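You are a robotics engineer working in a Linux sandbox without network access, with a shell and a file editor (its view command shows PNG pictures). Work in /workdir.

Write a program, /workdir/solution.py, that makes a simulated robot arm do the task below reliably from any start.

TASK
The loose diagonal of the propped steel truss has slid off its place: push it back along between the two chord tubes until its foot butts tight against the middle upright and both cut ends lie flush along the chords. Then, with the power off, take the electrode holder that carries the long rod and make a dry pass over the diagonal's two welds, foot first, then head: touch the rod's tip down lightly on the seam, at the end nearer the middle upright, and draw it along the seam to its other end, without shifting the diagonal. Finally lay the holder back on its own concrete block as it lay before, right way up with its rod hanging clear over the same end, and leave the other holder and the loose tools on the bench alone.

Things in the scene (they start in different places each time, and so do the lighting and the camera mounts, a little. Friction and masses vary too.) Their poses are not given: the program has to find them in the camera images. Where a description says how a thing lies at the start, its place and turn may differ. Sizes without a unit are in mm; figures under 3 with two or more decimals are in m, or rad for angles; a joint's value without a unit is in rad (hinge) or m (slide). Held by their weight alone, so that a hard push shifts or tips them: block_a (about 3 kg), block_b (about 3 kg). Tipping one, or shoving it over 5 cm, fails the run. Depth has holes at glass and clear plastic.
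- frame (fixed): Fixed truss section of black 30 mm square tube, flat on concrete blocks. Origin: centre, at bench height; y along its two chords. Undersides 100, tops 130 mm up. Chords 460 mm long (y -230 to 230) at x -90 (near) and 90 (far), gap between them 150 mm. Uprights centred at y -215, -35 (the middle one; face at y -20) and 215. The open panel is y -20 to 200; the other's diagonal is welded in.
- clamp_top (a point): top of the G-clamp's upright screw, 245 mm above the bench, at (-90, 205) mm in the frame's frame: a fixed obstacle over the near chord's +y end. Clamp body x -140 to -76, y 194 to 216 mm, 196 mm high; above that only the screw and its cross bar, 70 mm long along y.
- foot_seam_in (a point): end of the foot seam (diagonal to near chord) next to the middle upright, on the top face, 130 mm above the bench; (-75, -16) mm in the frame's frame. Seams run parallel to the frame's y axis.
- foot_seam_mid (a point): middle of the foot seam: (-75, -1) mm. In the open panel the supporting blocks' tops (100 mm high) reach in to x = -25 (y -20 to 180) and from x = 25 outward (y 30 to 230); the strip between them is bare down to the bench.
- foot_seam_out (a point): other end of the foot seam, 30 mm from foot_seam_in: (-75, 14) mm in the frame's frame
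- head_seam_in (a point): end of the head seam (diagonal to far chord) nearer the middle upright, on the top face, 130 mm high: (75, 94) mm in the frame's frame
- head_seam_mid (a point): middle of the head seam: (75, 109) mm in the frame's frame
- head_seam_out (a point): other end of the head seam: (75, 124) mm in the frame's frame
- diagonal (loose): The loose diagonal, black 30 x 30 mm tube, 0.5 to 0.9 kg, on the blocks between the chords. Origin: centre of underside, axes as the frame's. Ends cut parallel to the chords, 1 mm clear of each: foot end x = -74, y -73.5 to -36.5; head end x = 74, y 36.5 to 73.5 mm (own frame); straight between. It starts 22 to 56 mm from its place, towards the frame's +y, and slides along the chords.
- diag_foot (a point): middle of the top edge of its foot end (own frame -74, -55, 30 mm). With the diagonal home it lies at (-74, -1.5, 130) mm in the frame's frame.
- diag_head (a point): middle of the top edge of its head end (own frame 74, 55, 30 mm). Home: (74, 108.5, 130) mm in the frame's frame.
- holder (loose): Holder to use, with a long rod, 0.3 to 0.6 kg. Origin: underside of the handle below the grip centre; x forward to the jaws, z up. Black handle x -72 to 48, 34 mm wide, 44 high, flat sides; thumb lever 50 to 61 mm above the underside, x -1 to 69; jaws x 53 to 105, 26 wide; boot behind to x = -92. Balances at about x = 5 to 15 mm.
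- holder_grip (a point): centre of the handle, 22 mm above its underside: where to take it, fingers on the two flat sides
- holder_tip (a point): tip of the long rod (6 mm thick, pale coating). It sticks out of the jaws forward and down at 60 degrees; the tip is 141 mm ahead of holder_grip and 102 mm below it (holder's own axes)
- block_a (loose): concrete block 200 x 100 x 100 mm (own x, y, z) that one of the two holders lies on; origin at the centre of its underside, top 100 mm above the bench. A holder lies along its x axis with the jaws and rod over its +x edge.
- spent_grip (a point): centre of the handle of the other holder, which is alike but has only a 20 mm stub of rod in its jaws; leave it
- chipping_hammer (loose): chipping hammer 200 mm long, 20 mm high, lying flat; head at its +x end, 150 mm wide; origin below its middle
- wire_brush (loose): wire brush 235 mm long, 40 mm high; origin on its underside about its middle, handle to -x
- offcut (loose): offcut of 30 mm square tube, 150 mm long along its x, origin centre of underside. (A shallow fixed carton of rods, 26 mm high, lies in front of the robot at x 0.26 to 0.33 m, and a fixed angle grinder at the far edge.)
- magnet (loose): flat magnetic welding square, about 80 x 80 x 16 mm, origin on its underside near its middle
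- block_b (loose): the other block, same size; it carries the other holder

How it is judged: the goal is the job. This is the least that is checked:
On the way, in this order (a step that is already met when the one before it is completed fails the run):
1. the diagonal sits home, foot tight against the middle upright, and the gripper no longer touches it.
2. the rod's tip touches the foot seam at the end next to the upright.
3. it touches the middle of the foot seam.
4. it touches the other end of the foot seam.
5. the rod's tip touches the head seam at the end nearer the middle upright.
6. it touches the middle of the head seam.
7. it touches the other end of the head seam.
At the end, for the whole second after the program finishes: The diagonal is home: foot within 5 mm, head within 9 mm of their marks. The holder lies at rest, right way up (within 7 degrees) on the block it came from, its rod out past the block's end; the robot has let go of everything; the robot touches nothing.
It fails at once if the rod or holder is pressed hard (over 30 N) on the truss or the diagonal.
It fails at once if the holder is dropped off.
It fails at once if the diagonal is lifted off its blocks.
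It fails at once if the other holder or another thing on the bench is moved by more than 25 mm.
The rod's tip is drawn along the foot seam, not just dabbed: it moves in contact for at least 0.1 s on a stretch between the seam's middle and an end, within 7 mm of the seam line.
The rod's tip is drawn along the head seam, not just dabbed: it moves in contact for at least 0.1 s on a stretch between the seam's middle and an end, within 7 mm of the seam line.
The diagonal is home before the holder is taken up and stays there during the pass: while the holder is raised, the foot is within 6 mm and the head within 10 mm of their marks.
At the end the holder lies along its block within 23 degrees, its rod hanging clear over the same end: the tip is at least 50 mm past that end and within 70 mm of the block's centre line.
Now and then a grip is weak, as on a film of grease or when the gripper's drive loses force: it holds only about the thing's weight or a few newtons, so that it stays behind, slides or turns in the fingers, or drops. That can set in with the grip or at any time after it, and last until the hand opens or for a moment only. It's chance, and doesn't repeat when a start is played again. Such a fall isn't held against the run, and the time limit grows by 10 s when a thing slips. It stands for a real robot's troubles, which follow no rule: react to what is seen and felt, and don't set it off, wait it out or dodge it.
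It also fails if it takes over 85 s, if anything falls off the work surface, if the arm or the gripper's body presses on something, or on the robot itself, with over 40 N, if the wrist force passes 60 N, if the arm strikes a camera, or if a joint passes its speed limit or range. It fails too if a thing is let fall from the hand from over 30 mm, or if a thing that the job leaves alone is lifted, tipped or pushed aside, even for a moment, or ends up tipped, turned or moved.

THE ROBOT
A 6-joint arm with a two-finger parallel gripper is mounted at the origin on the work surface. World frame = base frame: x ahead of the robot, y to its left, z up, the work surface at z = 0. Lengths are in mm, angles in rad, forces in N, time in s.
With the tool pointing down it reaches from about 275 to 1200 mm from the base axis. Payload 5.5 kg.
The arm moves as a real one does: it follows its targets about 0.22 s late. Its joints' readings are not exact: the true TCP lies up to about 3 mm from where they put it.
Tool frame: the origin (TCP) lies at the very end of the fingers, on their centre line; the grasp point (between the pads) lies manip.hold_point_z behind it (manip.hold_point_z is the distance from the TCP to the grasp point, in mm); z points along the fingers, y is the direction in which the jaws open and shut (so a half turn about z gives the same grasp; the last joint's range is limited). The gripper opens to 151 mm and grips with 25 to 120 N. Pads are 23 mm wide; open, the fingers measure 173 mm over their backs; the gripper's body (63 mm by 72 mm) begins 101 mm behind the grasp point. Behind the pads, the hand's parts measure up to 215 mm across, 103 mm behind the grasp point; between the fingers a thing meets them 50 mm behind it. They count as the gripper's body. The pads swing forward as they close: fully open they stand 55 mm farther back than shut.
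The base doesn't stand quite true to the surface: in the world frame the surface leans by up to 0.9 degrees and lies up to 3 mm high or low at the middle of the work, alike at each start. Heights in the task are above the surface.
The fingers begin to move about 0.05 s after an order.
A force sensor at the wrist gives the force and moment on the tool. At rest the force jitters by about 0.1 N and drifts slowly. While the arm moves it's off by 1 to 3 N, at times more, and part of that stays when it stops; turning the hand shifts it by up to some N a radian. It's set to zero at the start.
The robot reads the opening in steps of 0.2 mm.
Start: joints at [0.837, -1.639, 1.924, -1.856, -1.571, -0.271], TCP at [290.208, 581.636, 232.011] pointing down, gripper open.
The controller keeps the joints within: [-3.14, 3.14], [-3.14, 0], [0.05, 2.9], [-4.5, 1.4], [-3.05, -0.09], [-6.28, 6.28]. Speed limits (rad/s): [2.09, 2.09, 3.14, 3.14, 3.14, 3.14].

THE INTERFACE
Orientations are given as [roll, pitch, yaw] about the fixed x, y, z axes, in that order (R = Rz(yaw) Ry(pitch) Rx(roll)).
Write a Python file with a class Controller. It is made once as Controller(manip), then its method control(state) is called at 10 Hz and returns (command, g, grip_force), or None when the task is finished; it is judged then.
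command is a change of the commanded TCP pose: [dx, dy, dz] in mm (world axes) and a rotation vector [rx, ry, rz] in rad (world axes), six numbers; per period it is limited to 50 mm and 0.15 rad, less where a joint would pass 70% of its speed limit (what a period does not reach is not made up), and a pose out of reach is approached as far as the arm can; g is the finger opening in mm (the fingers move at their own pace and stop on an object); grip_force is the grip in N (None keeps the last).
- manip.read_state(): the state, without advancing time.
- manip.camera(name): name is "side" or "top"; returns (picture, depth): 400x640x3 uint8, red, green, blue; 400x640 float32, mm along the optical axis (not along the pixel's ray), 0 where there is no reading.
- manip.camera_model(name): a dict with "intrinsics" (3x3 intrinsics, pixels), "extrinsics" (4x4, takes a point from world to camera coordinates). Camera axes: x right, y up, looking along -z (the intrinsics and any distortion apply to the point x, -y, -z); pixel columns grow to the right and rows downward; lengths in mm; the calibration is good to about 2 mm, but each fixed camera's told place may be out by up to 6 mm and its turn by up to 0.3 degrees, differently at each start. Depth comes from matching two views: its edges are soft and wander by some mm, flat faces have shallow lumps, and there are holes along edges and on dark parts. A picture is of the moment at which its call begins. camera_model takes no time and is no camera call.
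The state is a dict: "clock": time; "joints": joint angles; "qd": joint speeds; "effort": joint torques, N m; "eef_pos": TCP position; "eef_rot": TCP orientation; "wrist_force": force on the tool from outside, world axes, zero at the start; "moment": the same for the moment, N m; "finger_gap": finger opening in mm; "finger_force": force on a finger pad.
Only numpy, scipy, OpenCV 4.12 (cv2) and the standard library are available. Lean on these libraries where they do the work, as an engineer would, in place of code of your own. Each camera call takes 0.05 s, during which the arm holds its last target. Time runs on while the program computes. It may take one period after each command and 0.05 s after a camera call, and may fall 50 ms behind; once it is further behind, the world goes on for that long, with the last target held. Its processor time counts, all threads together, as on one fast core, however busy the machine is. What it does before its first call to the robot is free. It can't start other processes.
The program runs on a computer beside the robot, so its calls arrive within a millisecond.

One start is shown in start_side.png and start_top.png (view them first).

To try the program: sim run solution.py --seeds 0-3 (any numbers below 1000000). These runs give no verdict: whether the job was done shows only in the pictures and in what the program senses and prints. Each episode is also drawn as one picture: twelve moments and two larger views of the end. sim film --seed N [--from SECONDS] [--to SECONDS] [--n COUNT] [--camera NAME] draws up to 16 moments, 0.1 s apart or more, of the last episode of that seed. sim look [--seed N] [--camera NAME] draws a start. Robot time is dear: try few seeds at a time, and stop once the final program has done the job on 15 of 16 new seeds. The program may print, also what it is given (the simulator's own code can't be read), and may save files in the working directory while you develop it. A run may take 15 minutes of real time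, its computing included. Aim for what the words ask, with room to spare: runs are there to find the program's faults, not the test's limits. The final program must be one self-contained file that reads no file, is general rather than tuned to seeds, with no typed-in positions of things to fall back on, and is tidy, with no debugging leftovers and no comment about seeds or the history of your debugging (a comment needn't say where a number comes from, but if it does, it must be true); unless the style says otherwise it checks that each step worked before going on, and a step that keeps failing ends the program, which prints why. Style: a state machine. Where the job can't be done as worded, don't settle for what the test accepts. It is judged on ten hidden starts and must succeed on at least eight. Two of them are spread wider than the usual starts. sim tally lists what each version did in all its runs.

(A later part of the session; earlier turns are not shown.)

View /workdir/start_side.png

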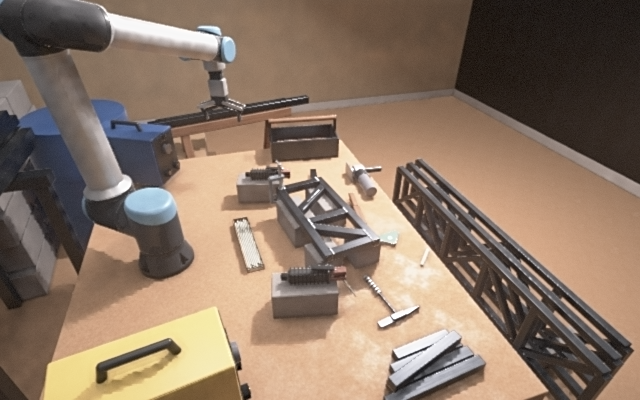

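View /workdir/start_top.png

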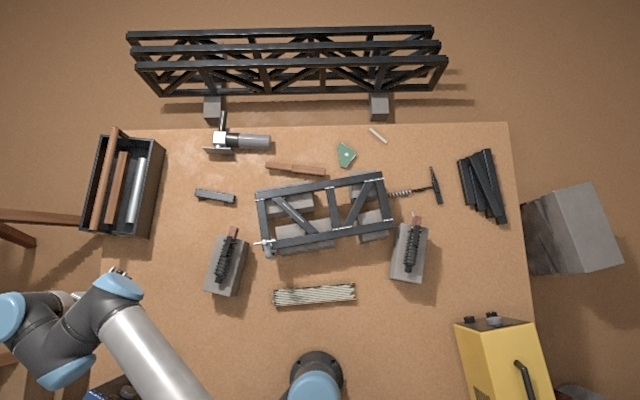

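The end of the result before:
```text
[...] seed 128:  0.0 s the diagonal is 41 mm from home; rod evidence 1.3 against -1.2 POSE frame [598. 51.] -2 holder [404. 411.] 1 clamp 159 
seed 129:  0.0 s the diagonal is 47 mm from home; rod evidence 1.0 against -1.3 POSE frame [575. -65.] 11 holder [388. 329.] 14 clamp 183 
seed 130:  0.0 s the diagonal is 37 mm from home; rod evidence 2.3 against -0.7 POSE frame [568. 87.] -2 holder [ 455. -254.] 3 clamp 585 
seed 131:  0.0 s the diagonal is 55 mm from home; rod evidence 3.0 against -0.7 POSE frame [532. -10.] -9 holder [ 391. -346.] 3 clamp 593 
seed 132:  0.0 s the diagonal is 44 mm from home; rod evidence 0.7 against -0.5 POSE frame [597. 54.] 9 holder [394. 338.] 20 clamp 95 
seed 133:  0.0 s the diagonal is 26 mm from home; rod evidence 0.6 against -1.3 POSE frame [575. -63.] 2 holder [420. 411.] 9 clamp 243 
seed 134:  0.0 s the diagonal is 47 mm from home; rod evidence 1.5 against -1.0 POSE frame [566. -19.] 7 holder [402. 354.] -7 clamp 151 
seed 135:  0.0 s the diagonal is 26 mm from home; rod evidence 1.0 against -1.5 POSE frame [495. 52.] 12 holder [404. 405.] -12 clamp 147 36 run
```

```bash
cd /workdir; for s in 102 107 135; do sim run solution.py --seeds $s | grep -v 'printed' | sed 's/(forces smoothed.*limit)//'; done
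```

```bash
cd /workdir; sim run solution.py --seeds 200-207 | grep -v 'printed' | sed 's/(forces smoothed.*limit)//'
```

```text
seed 102: ran (52.59 s, 0.59 s of it while the program computed)
  peaks : {'wrist_N': 19.48, 'joint_speed': 0.58}
      0.0 s  the diagonal is 36 mm from home; rod evidence 1.3 against -1.5
      9.5 s  the diagonal stopped -2.4 mm from where the camera put its home
     11.9 s  seen: diagonal -2.2 mm from home, holder +0, -0 mm and -0 deg from where it lay
     17.1 s  holding the holder (3.6 N)
     30.1 s  touch corrects the truss by -1.7, +3.2, +0.6 mm
     35.5 s  foot seam drawn with 2.6 to 4.1 N
     41.6 s  head seam drawn with 2.6 to 4.0 N
     51.0 s  seen: diagonal -2.8 mm from home, holder +0, -1 mm and +1 deg from where it lay
     51.0 s  done
seed 102 drawn, picture: /workdir/pics/film_80_102.png
1 run
seed 107: ran (51.34 s, 0.64 s of it while the program computed)
  peaks : {'wrist_N': 24.63, 'joint_speed': 0.46}
      0.0 s  the diagonal is 25 mm from home; rod evidence 1.9 against -0.9
      8.4 s  the diagonal stopped +3.5 mm from where the camera put its home
     11.7 s  seen: diagonal -2.9 mm from home, holder +1, -0 mm and -0 deg from where it lay
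     16.9 s  holding the holder (3.8 N)
     29.5 s  touch corrects the truss by +3.3, +1.9, +0.5 mm
     34.8 s  foot seam drawn with 2.6 to 4.0 N
     40.7 s  head seam drawn with 2.9 to 3.7 N
     49.8 s  seen: diagonal -2.9 mm from home, holder -2, -5 mm and -0 deg from where it lay
     49.8 s  done
seed 107 drawn, picture: /workdir/pics/film_81_107.png
1 run
seed 135: ran (53.06 s, 0.66 s of it while the program computed)
  peaks : {'wrist_N': 25.56, 'joint_speed': 0.61}
      0.0 s  the diagonal is 26 mm from home; rod evidence 1.0 against -1.5
      8.8 s  the diagonal stopped -1.0 mm from where the camera put its home
     11.2 s  seen: diagonal -5.0 mm from home, holder -1, -0 mm and +0 deg from where it lay
     16.4 s  holding the holder (5.6 N)
     30.3 s  touch corrects the truss by +5.4, +4.7, +2.0 mm
     35.7 s  foot seam drawn with 2.6 to 4.0 N
     41.7 s  head seam drawn with 2.7 to 3.6 N
     51.5 s  seen: diagonal -4.9 mm from home, holder +0, -10 mm and -1 deg from where it lay
     51.5 s  done
seed 135 drawn, picture: /workdir/pics/film_82_135.png
1 run
```

```text
seed 200: ran (60.93 s, 0.72 s of it while the program computed)
  peaks : {'wrist_N': 25.49, 'joint_speed': 0.46}
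      0.0 s  the diagonal is 41 mm from home; rod evidence 2.1 against -0.4
      9.6 s  the diagonal stopped +0.9 mm from where the camera put its home
     12.8 s  seen: diagonal -1.5 mm from home, holder +1, -0 mm and +1 deg from where it lay
     17.4 s  pick_up: the grip on the handle has given way
     21.4 s  seen: diagonal -1.5 mm from home, holder +0, -10 mm and +1 deg from where it lay
     26.5 s  holding the holder (5.6 N)
     39.2 s  touch corrects the truss by +5.3, +2.0, -0.3 mm
     44.5 s  foot seam drawn with 1.8 to 3.9 N
     50.6 s  head seam drawn with 1.9 to 4.2 N
     59.3 s  seen: diagonal -1.9 mm from home, holder -1, -10 mm and -1 deg from where it lay
     59.3 s  done
seed 201: ran (52.71 s, 0.51 s of it while the program computed)
  peaks : {'wrist_N': 23.32, 'joint_speed': 0.59}
      0.0 s  the diagonal is 40 mm from home; rod evidence 1.6 against -1.1
      9.6 s  the diagonal stopped -3.1 mm from where the camera put its home
     12.1 s  seen: diagonal -2.0 mm from home, holder -0, +0 mm and +0 deg from where it lay
     17.2 s  holding the holder (4.2 N)
     30.4 s  touch corrects the truss by +1.2, +2.6, +1.8 mm
     35.8 s  foot seam drawn with 2.8 to 4.0 N
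     41.9 s  head seam drawn with 2.6 to 3.8 N
     51.1 s  seen: diagonal -1.8 mm from home, holder +1, -1 mm and -1 deg from where it lay
     51.1 s  done
seed 202: ran (50.81 s, 0.41 s of it while the program computed)
  peaks : {'wrist_N': 21.37, 'joint_speed': 0.47}
      0.0 s  the diagonal is 32 mm from home; rod evidence 2.5 against -0.7
      8.8 s  the diagonal stopped +0.3 mm from where the camera put its home
     11.9 s  seen: diagonal -1.4 mm from home, holder +0, +0 mm and +0 deg from where it lay
     17.0 s  holding the holder (3.1 N)
     29.1 s  touch corrects the truss by +0.5, +2.1, -1.5 mm
     34.5 s  foot seam drawn with 1.6 to 4.0 N
     40.5 s  head seam drawn with 1.2 to 3.6 N
     49.2 s  seen: diagonal -1.4 mm from home, holder -0, -3 mm and -1 deg from where it lay
     49.2 s  done
seed 203: ran (54.39 s, 0.49 s of it while the program computed)
  peaks : {'wrist_N': 24.29, 'joint_speed': 0.55}
      0.0 s  the diagonal is 49 mm from home; rod evidence 1.5 against -1.5
     10.8 s  the diagonal stopped -10.2 mm from where the camera put its home
     13.5 s  seen: diagonal -3.1 mm from home, holder +1, -0 mm and -0 deg from where it lay
     18.7 s  holding the holder (4.8 N)
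     31.7 s  touch corrects the truss by -2.7, +3.1, +1.2 mm
     37.1 s  foot seam drawn with 2.6 to 3.9 N
     43.2 s  head seam drawn with 2.5 to 3.9 N
     52.8 s  seen: diagonal -3.1 mm from home, holder -1, -4 mm and -0 deg from where it lay
     52.8 s  done
seed 204: ran (52.04 s, 0.54 s of it while the program computed)
  peaks : {'wrist_N': 21.94, 'joint_speed': 0.63}
      0.0 s  the diagonal is 30 mm from home; rod evidence 1.4 against -1.6
      8.5 s  the diagonal stopped +5.1 mm from where the camera put its home
     11.1 s  seen: diagonal -0.1 mm from home, holder +0, +0 mm and -0 deg from where it lay
     16.3 s  holding the holder (4.9 N)
     29.7 s  touch corrects the truss by +2.3, +4.2, +1.6 mm
     35.0 s  foot seam drawn with 2.7 to 3.6 N
     41.0 s  head seam drawn with 2.6 to 3.7 N
     50.5 s  seen: diagonal -0.1 mm from home, holder -0, -4 mm and -0 deg from where it lay
     50.5 s  done
seed 205: ran (53.29 s, 0.49 s of it while the program computed)
  peaks : {'wrist_N': 21.78, 'joint_speed': 0.57}
      0.0 s  the diagonal is 26 mm from home; rod evidence 1.5 against -1.5
      9.5 s  the diagonal stopped -3.5 mm from where the camera put its home
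     12.2 s  seen: diagonal -3.0 mm from home, holder +0, +1 mm and -0 deg from where it lay
     17.3 s  holding the holder (3.5 N)
     30.8 s  touch corrects the truss by +1.5, +2.7, +1.3 mm
     36.1 s  foot seam drawn with 2.6 to 3.7 N
     42.2 s  head seam drawn with 2.6 to 3.9 N
     51.7 s  seen: diagonal -3.8 mm from home, holder -0, -2 mm and -0 deg from where it lay
     51.7 s  done
seed 206: ran (52.62 s, 0.62 s of it while the program computed)
  peaks : {'wrist_N': 19.44, 'joint_speed': 0.49}
      0.0 s  the diagonal is 27 mm from home; rod evidence 1.2 against -1.1
      9.2 s  the diagonal stopped -2.0 mm from where the camera put its home
     12.0 s  seen: diagonal -1.9 mm from home, holder -0, -0 mm and -0 deg from where it lay
     17.1 s  holding the holder (4.3 N)
     30.1 s  touch corrects the truss by -1.0, -0.2, +0.1 mm
     35.5 s  foot seam drawn with 2.6 to 3.5 N
     41.5 s  head seam drawn with 2.5 to 3.7 N
     51.0 s  seen: diagonal -1.9 mm from home, holder +0, -1 mm and -0 deg from where it lay
     51.0 s  done
seed 207: ran (59.84 s, 0.54 s of it while the program computed)
  peaks : {'wrist_N': 23.55, 'joint_speed': 0.55}
      0.0 s  the diagonal is 35 mm from home; rod evidence 1.4 against -1.6
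      9.9 s  the diagonal stopped -6.6 mm from where the camera put its home
     12.8 s  seen: diagonal -5.1 mm from home, holder -0, -1 mm and +0 deg from where it lay
     18.0 s  holding the holder (3.7 N)
     18.3 s  find_truss: the grip on the handle has given way
     23.2 s  holding the holder (3.4 N)
     37.3 s  touch corrects the truss by +6.5, +1.6, +0.6 mm
     42.7 s  foot seam drawn with 2.8 to 3.7 N
     48.7 s  head seam drawn with 2.6 to 3.5 N
     58.3 s  seen: diagonal -5.4 mm from home, holder -1, -10 mm and +1 deg from where it lay
     58.3 s  done
seed 200 drawn, picture: /workdir/pics/film_90_200.png
seed 201 drawn, picture: /workdir/pics/film_90_201.png
seed 202 drawn, picture: /workdir/pics/film_90_202.png
seed 203 drawn, picture: /workdir/pics/film_90_203.png
seed 204 drawn, picture: /workdir/pics/film_90_204.png
seed 205 drawn, picture: /workdir/pics/film_90_205.png
seed 206 drawn, picture: /workdir/pics/film_90_206.png
seed 207 drawn, picture: /workdir/pics/film_90_207.png
8 run
```

```bash
cd /workdir; sim run solution.py --seeds 208-215 | grep -v 'printed' | sed 's/(forces smoothed.*limit)//'; python3 - <<'E'
import cv2,glob,numpy as np
ims=[]
for s in range(200,216):
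    a=cv2.imread(glob.glob(f'/workdir/pics/film_*_{s}.png')[0])[675+150:675+390,110:500].copy()
    cv2.putText(a,str(s),(3,15),0,.5,(0,255,255),1); ims.append(cv2.resize(a,None,fx=1.25,fy=1.25,interpolation=cv2.INTER_CUBIC))
cv2.imwrite('/workdir/pics/ends.png',np.vstack([np.hstack(ims[i*4:i*4+4]) for i in range(4)]))
E
sim tally solution.py
```

View /workdir/pics/ends.png

```text
seed 208: ran (51.18 s, 0.58 s of it while the program computed)
  peaks : {'wrist_N': 21.41, 'joint_speed': 0.54}
      0.0 s  the diagonal is 48 mm from home; rod evidence 2.8 against -0.1
      9.5 s  the diagonal stopped +0.1 mm from where the camera put its home
     12.6 s  seen: diagonal -0.5 mm from home, holder +1, +0 mm and +0 deg from where it lay
     17.8 s  holding the holder (4.7 N)
     29.8 s  touch corrects the truss by +4.3, -0.4, -0.6 mm
     35.1 s  foot seam drawn with 1.5 to 4.0 N
     41.1 s  head seam drawn with 2.0 to 4.0 N
     49.6 s  seen: diagonal +0.1 mm from home, holder +0, -1 mm and -1 deg from where it lay
     49.6 s  done
seed 209: ran (50.33 s, 0.53 s of it while the program computed)
  peaks : {'wrist_N': 24.0, 'joint_speed': 0.56}
      0.0 s  the diagonal is 44 mm from home; rod evidence 3.1 against -0.9
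      9.2 s  the diagonal stopped +5.6 mm from where the camera put its home
     12.3 s  seen: diagonal -3.5 mm from home, holder +1, +1 mm and +0 deg from where it lay
     17.5 s  holding the holder (5.5 N)
     29.2 s  touch corrects the truss by +3.5, +0.7, +0.1 mm
     34.5 s  foot seam drawn with 1.8 to 4.1 N
     40.4 s  head seam drawn with 1.6 to 4.0 N
     48.8 s  seen: diagonal -3.5 mm from home, holder -2, -2 mm and +0 deg from where it lay
     48.8 s  done
seed 210: ran (49.93 s, 0.53 s of it while the program computed)
  peaks : {'wrist_N': 22.06, 'joint_speed': 0.51}
      0.0 s  the diagonal is 40 mm from home; rod evidence 1.2 against -1.0
      8.5 s  the diagonal stopped +5.9 mm from where the camera put its home
     11.7 s  seen: diagonal -4.4 mm from home, holder +1, +0 mm and -0 deg from where it lay
     16.9 s  holding the holder (5.0 N)
     28.7 s  touch corrects the truss by +8.1, -2.4, +0.2 mm
     34.0 s  foot seam drawn with 2.1 to 3.9 N
     39.9 s  head seam drawn with 2.0 to 3.8 N
     48.4 s  seen: diagonal -3.6 mm from home, holder -1, -5 mm and +1 deg from where it lay
     48.4 s  done
seed 211: ran (54.08 s, 0.58 s of it while the program computed)
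  peaks : {'wrist_N': 22.34, 'joint_speed': 0.61}
      0.0 s  the diagonal is 55 mm from home; rod evidence 1.3 against -1.3
      9.9 s  the diagonal stopped -2.8 mm from where the camera put its home
     12.3 s  seen: diagonal -1.5 mm from home, holder +1, -1 mm and +0 deg from where it lay
     17.5 s  holding the holder (4.4 N)
     31.2 s  touch corrects the truss by +5.7, +1.9, +2.1 mm
     36.7 s  foot seam drawn with 2.6 to 4.0 N
     42.8 s  head seam drawn with 2.4 to 3.9 N
     52.5 s  seen: diagonal -1.8 mm from home, holder -0, -9 mm and +0 deg from where it lay
     52.5 s  done
seed 212: ran (51.0 s, 0.6 s of it while the program computed)
  peaks : {'wrist_N': 19.29, 'joint_speed': 0.44}
      0.0 s  the diagonal is 28 mm from home; rod evidence 2.0 against -0.2
      8.7 s  the diagonal stopped +1.8 mm from where the camera put its home
     12.5 s  seen: diagonal -1.8 mm from home, holder -1, -1 mm and +0 deg from where it lay
     17.6 s  holding the holder (5.1 N)
     29.2 s  touch corrects the truss by +1.4, -2.5, -0.2 mm
     34.5 s  foot seam drawn with 2.1 to 3.8 N
     40.5 s  head seam drawn with 2.1 to 4.0 N
     49.4 s  seen: diagonal -1.9 mm from home, holder -0, -0 mm and +0 deg from where it lay
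     49.4 s  done
seed 213: ran (53.88 s, 0.47 s of it while the program computed)
  peaks : {'wrist_N': 21.16, 'joint_speed': 0.5}
      0.0 s  the diagonal is 48 mm from home; rod evidence 1.6 against -1.5
     10.6 s  the diagonal stopped -9.7 mm from where the camera put its home
     13.2 s  seen: diagonal -4.1 mm from home, holder +0, +0 mm and -0 deg from where it lay
     18.4 s  holding the holder (5.0 N)
     31.6 s  touch corrects the truss by +1.3, +1.9, +0.8 mm
     37.0 s  foot seam drawn with 2.5 to 3.8 N
     43.0 s  head seam drawn with 2.8 to 3.9 N
     52.3 s  seen: diagonal -4.4 mm from home, holder -2, -4 mm and -1 deg from where it lay
     52.3 s  done
seed 214: ran (72.5 s, 0.7 s of it while the program computed)
  peaks : {'wrist_N': 21.36, 'joint_speed': 0.56}
      0.0 s  the diagonal is 48 mm from home; rod evidence 1.4 against -1.5
      9.7 s  the diagonal stopped -3.4 mm from where the camera put its home
     12.6 s  seen: diagonal -2.8 mm from home, holder +0, -0 mm and +0 deg from where it lay
     17.2 s  pick_up: the grip on the handle has given way
     21.2 s  seen: diagonal -2.8 mm from home, holder +1, -10 mm and +1 deg from where it lay
     25.8 s  pick_up: the grip on the handle has given way
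     30.3 s  seen: diagonal -2.5 mm from home, holder +1, -9 mm and +0 deg from where it lay
     35.4 s  holding the holder (3.8 N)
     49.9 s  touch corrects the truss by +5.3, +6.7, -0.1 mm
     55.2 s  foot seam drawn with 2.7 to 3.5 N
     61.2 s  head seam drawn with 2.7 to 3.8 N
     70.9 s  seen: diagonal -2.8 mm from home, holder -1, -9 mm and -1 deg from where it lay
     70.9 s  done
seed 215: ran (51.77 s, 0.57 s of it while the program computed)
  peaks : {'wrist_N': 18.38, 'joint_speed': 0.41}
      0.0 s  the diagonal is 24 mm from home; rod evidence 1.9 against -0.0
      8.9 s  the diagonal stopped -3.6 mm from where the camera put its home
     12.2 s  seen: diagonal -2.6 mm from home, holder +0, +1 mm and -0 deg from where it lay
     17.4 s  holding the holder (5.0 N)
     29.9 s  touch corrects the truss by +2.2, -0.4, -1.4 mm
     35.2 s  foot seam drawn with 1.9 to 3.9 N
     41.2 s  head seam drawn with 1.7 to 4.2 N
     50.2 s  seen: diagonal -2.6 mm from home, holder -1, -2 mm and +0 deg from where it lay
     50.2 s  done
seed 208 drawn, picture: /workdir/pics/film_98_208.png
seed 209 drawn, picture: /workdir/pics/film_98_209.png
seed 210 drawn, picture: /workdir/pics/film_98_210.png
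seed 211 drawn, picture: /workdir/pics/film_98_211.png
seed 212 drawn, picture: /workdir/pics/film_98_212.png
seed 213 drawn, picture: /workdir/pics/film_98_213.png
seed 214 drawn, picture: /workdir/pics/film_98_214.png
seed 215 drawn, picture: /workdir/pics/film_98_215.png
8 run
versions 1-4: 14 runs
version 5, dev.py: 4 runs, on seeds 1-4; peak wrist force 23 N, highest fall 0 mm, largest shift of a thing to be left alone 0 mm
version 6, dev.py: 4 runs, on seeds 5-8; peak wrist force 41 N, highest fall 0 mm, largest shift of a thing to be left alone 0 mm
version 7, exp.py: 1 runs, on seeds 5; peak wrist force 26 N, highest fall 0 mm, largest shift of a thing to be left alone 0 mm
version 8, dev.py: 6 runs, on seeds 9-14; peak wrist force 25 N, highest fall 0 mm, largest shift of a thing to be left alone 0 mm
version 9, dev.py: 8 runs, on seeds 15-22; peak wrist force 32 N, highest fall 0 mm, largest shift of a thing to be left alone 0 mm
version 10, exp.py: 2 runs, on seeds 23-24; peak wrist force 25 N, highest fall 0 mm, largest shift of a thing to be left alone 0 mm
version 11, inj25.py: 1 runs, on seeds 25; peak wrist force 21 N, highest fall 17 mm, largest shift of a thing to be left alone 0 mm
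version 12, inj26.py: 1 runs, on seeds 26; peak wrist force 25 N, highest fall 128 mm, largest shift of a thing to be left alone 0 mm
version 13, inj27.py: 1 runs, on seeds 27; peak wrist force 20 N, highest fall 147 mm, largest shift of a thing to be left alone 0 mm
version 14, inj28.py: 1 runs, on seeds 28; peak wrist force 22 N, highest fall 59 mm, largest shift of a thing to be left alone 11 mm
version 15, look.py: 36 runs, on seeds 100-135; peak wrist force 0 N, highest fall 0 mm, largest shift of a thing to be left alone 0 mm
version 16, solution.py as it stands: 19 runs, on seeds 102,107,135,200-215; peak wrist force 26 N, highest fall 0 mm, largest shift of a thing to be left alone 0 mm
```

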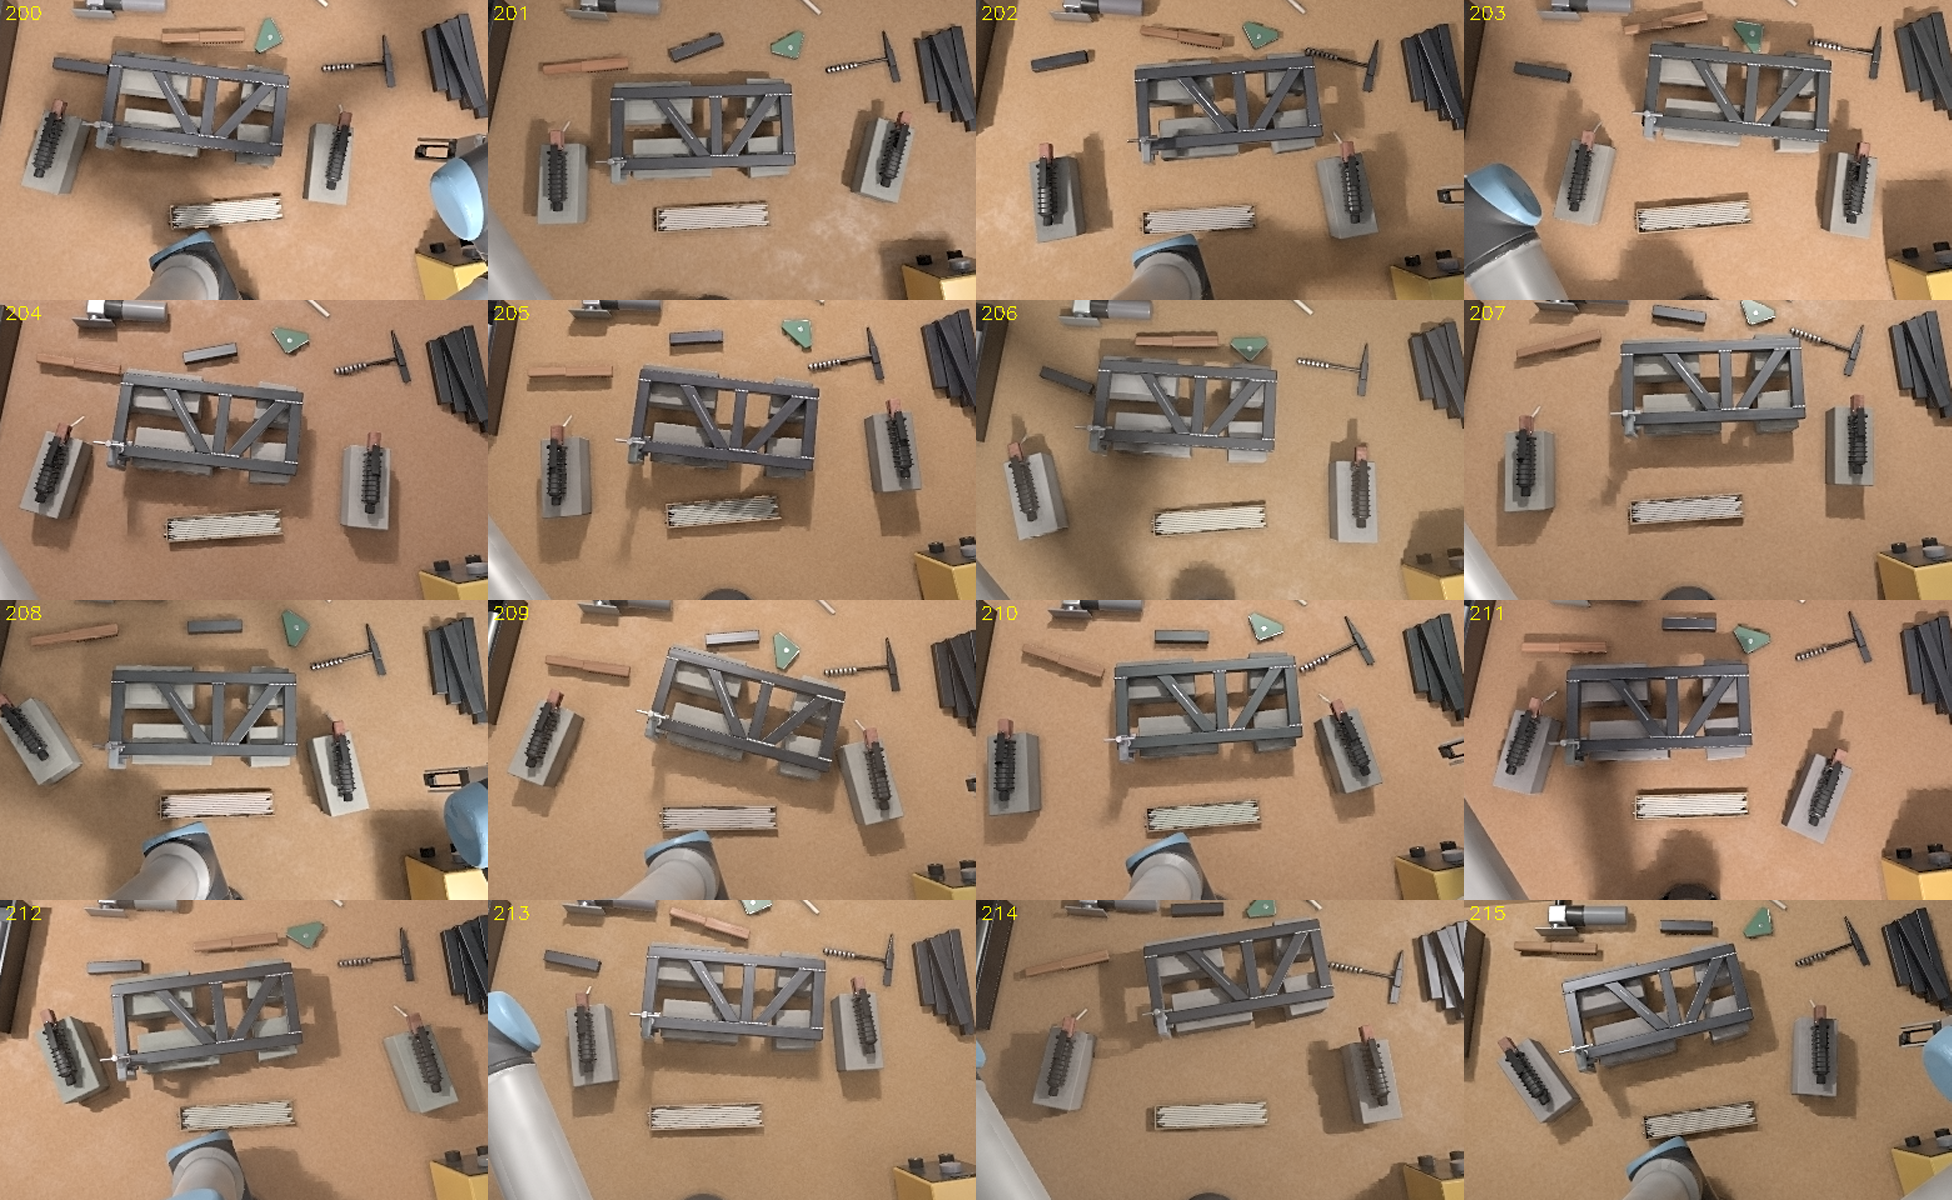

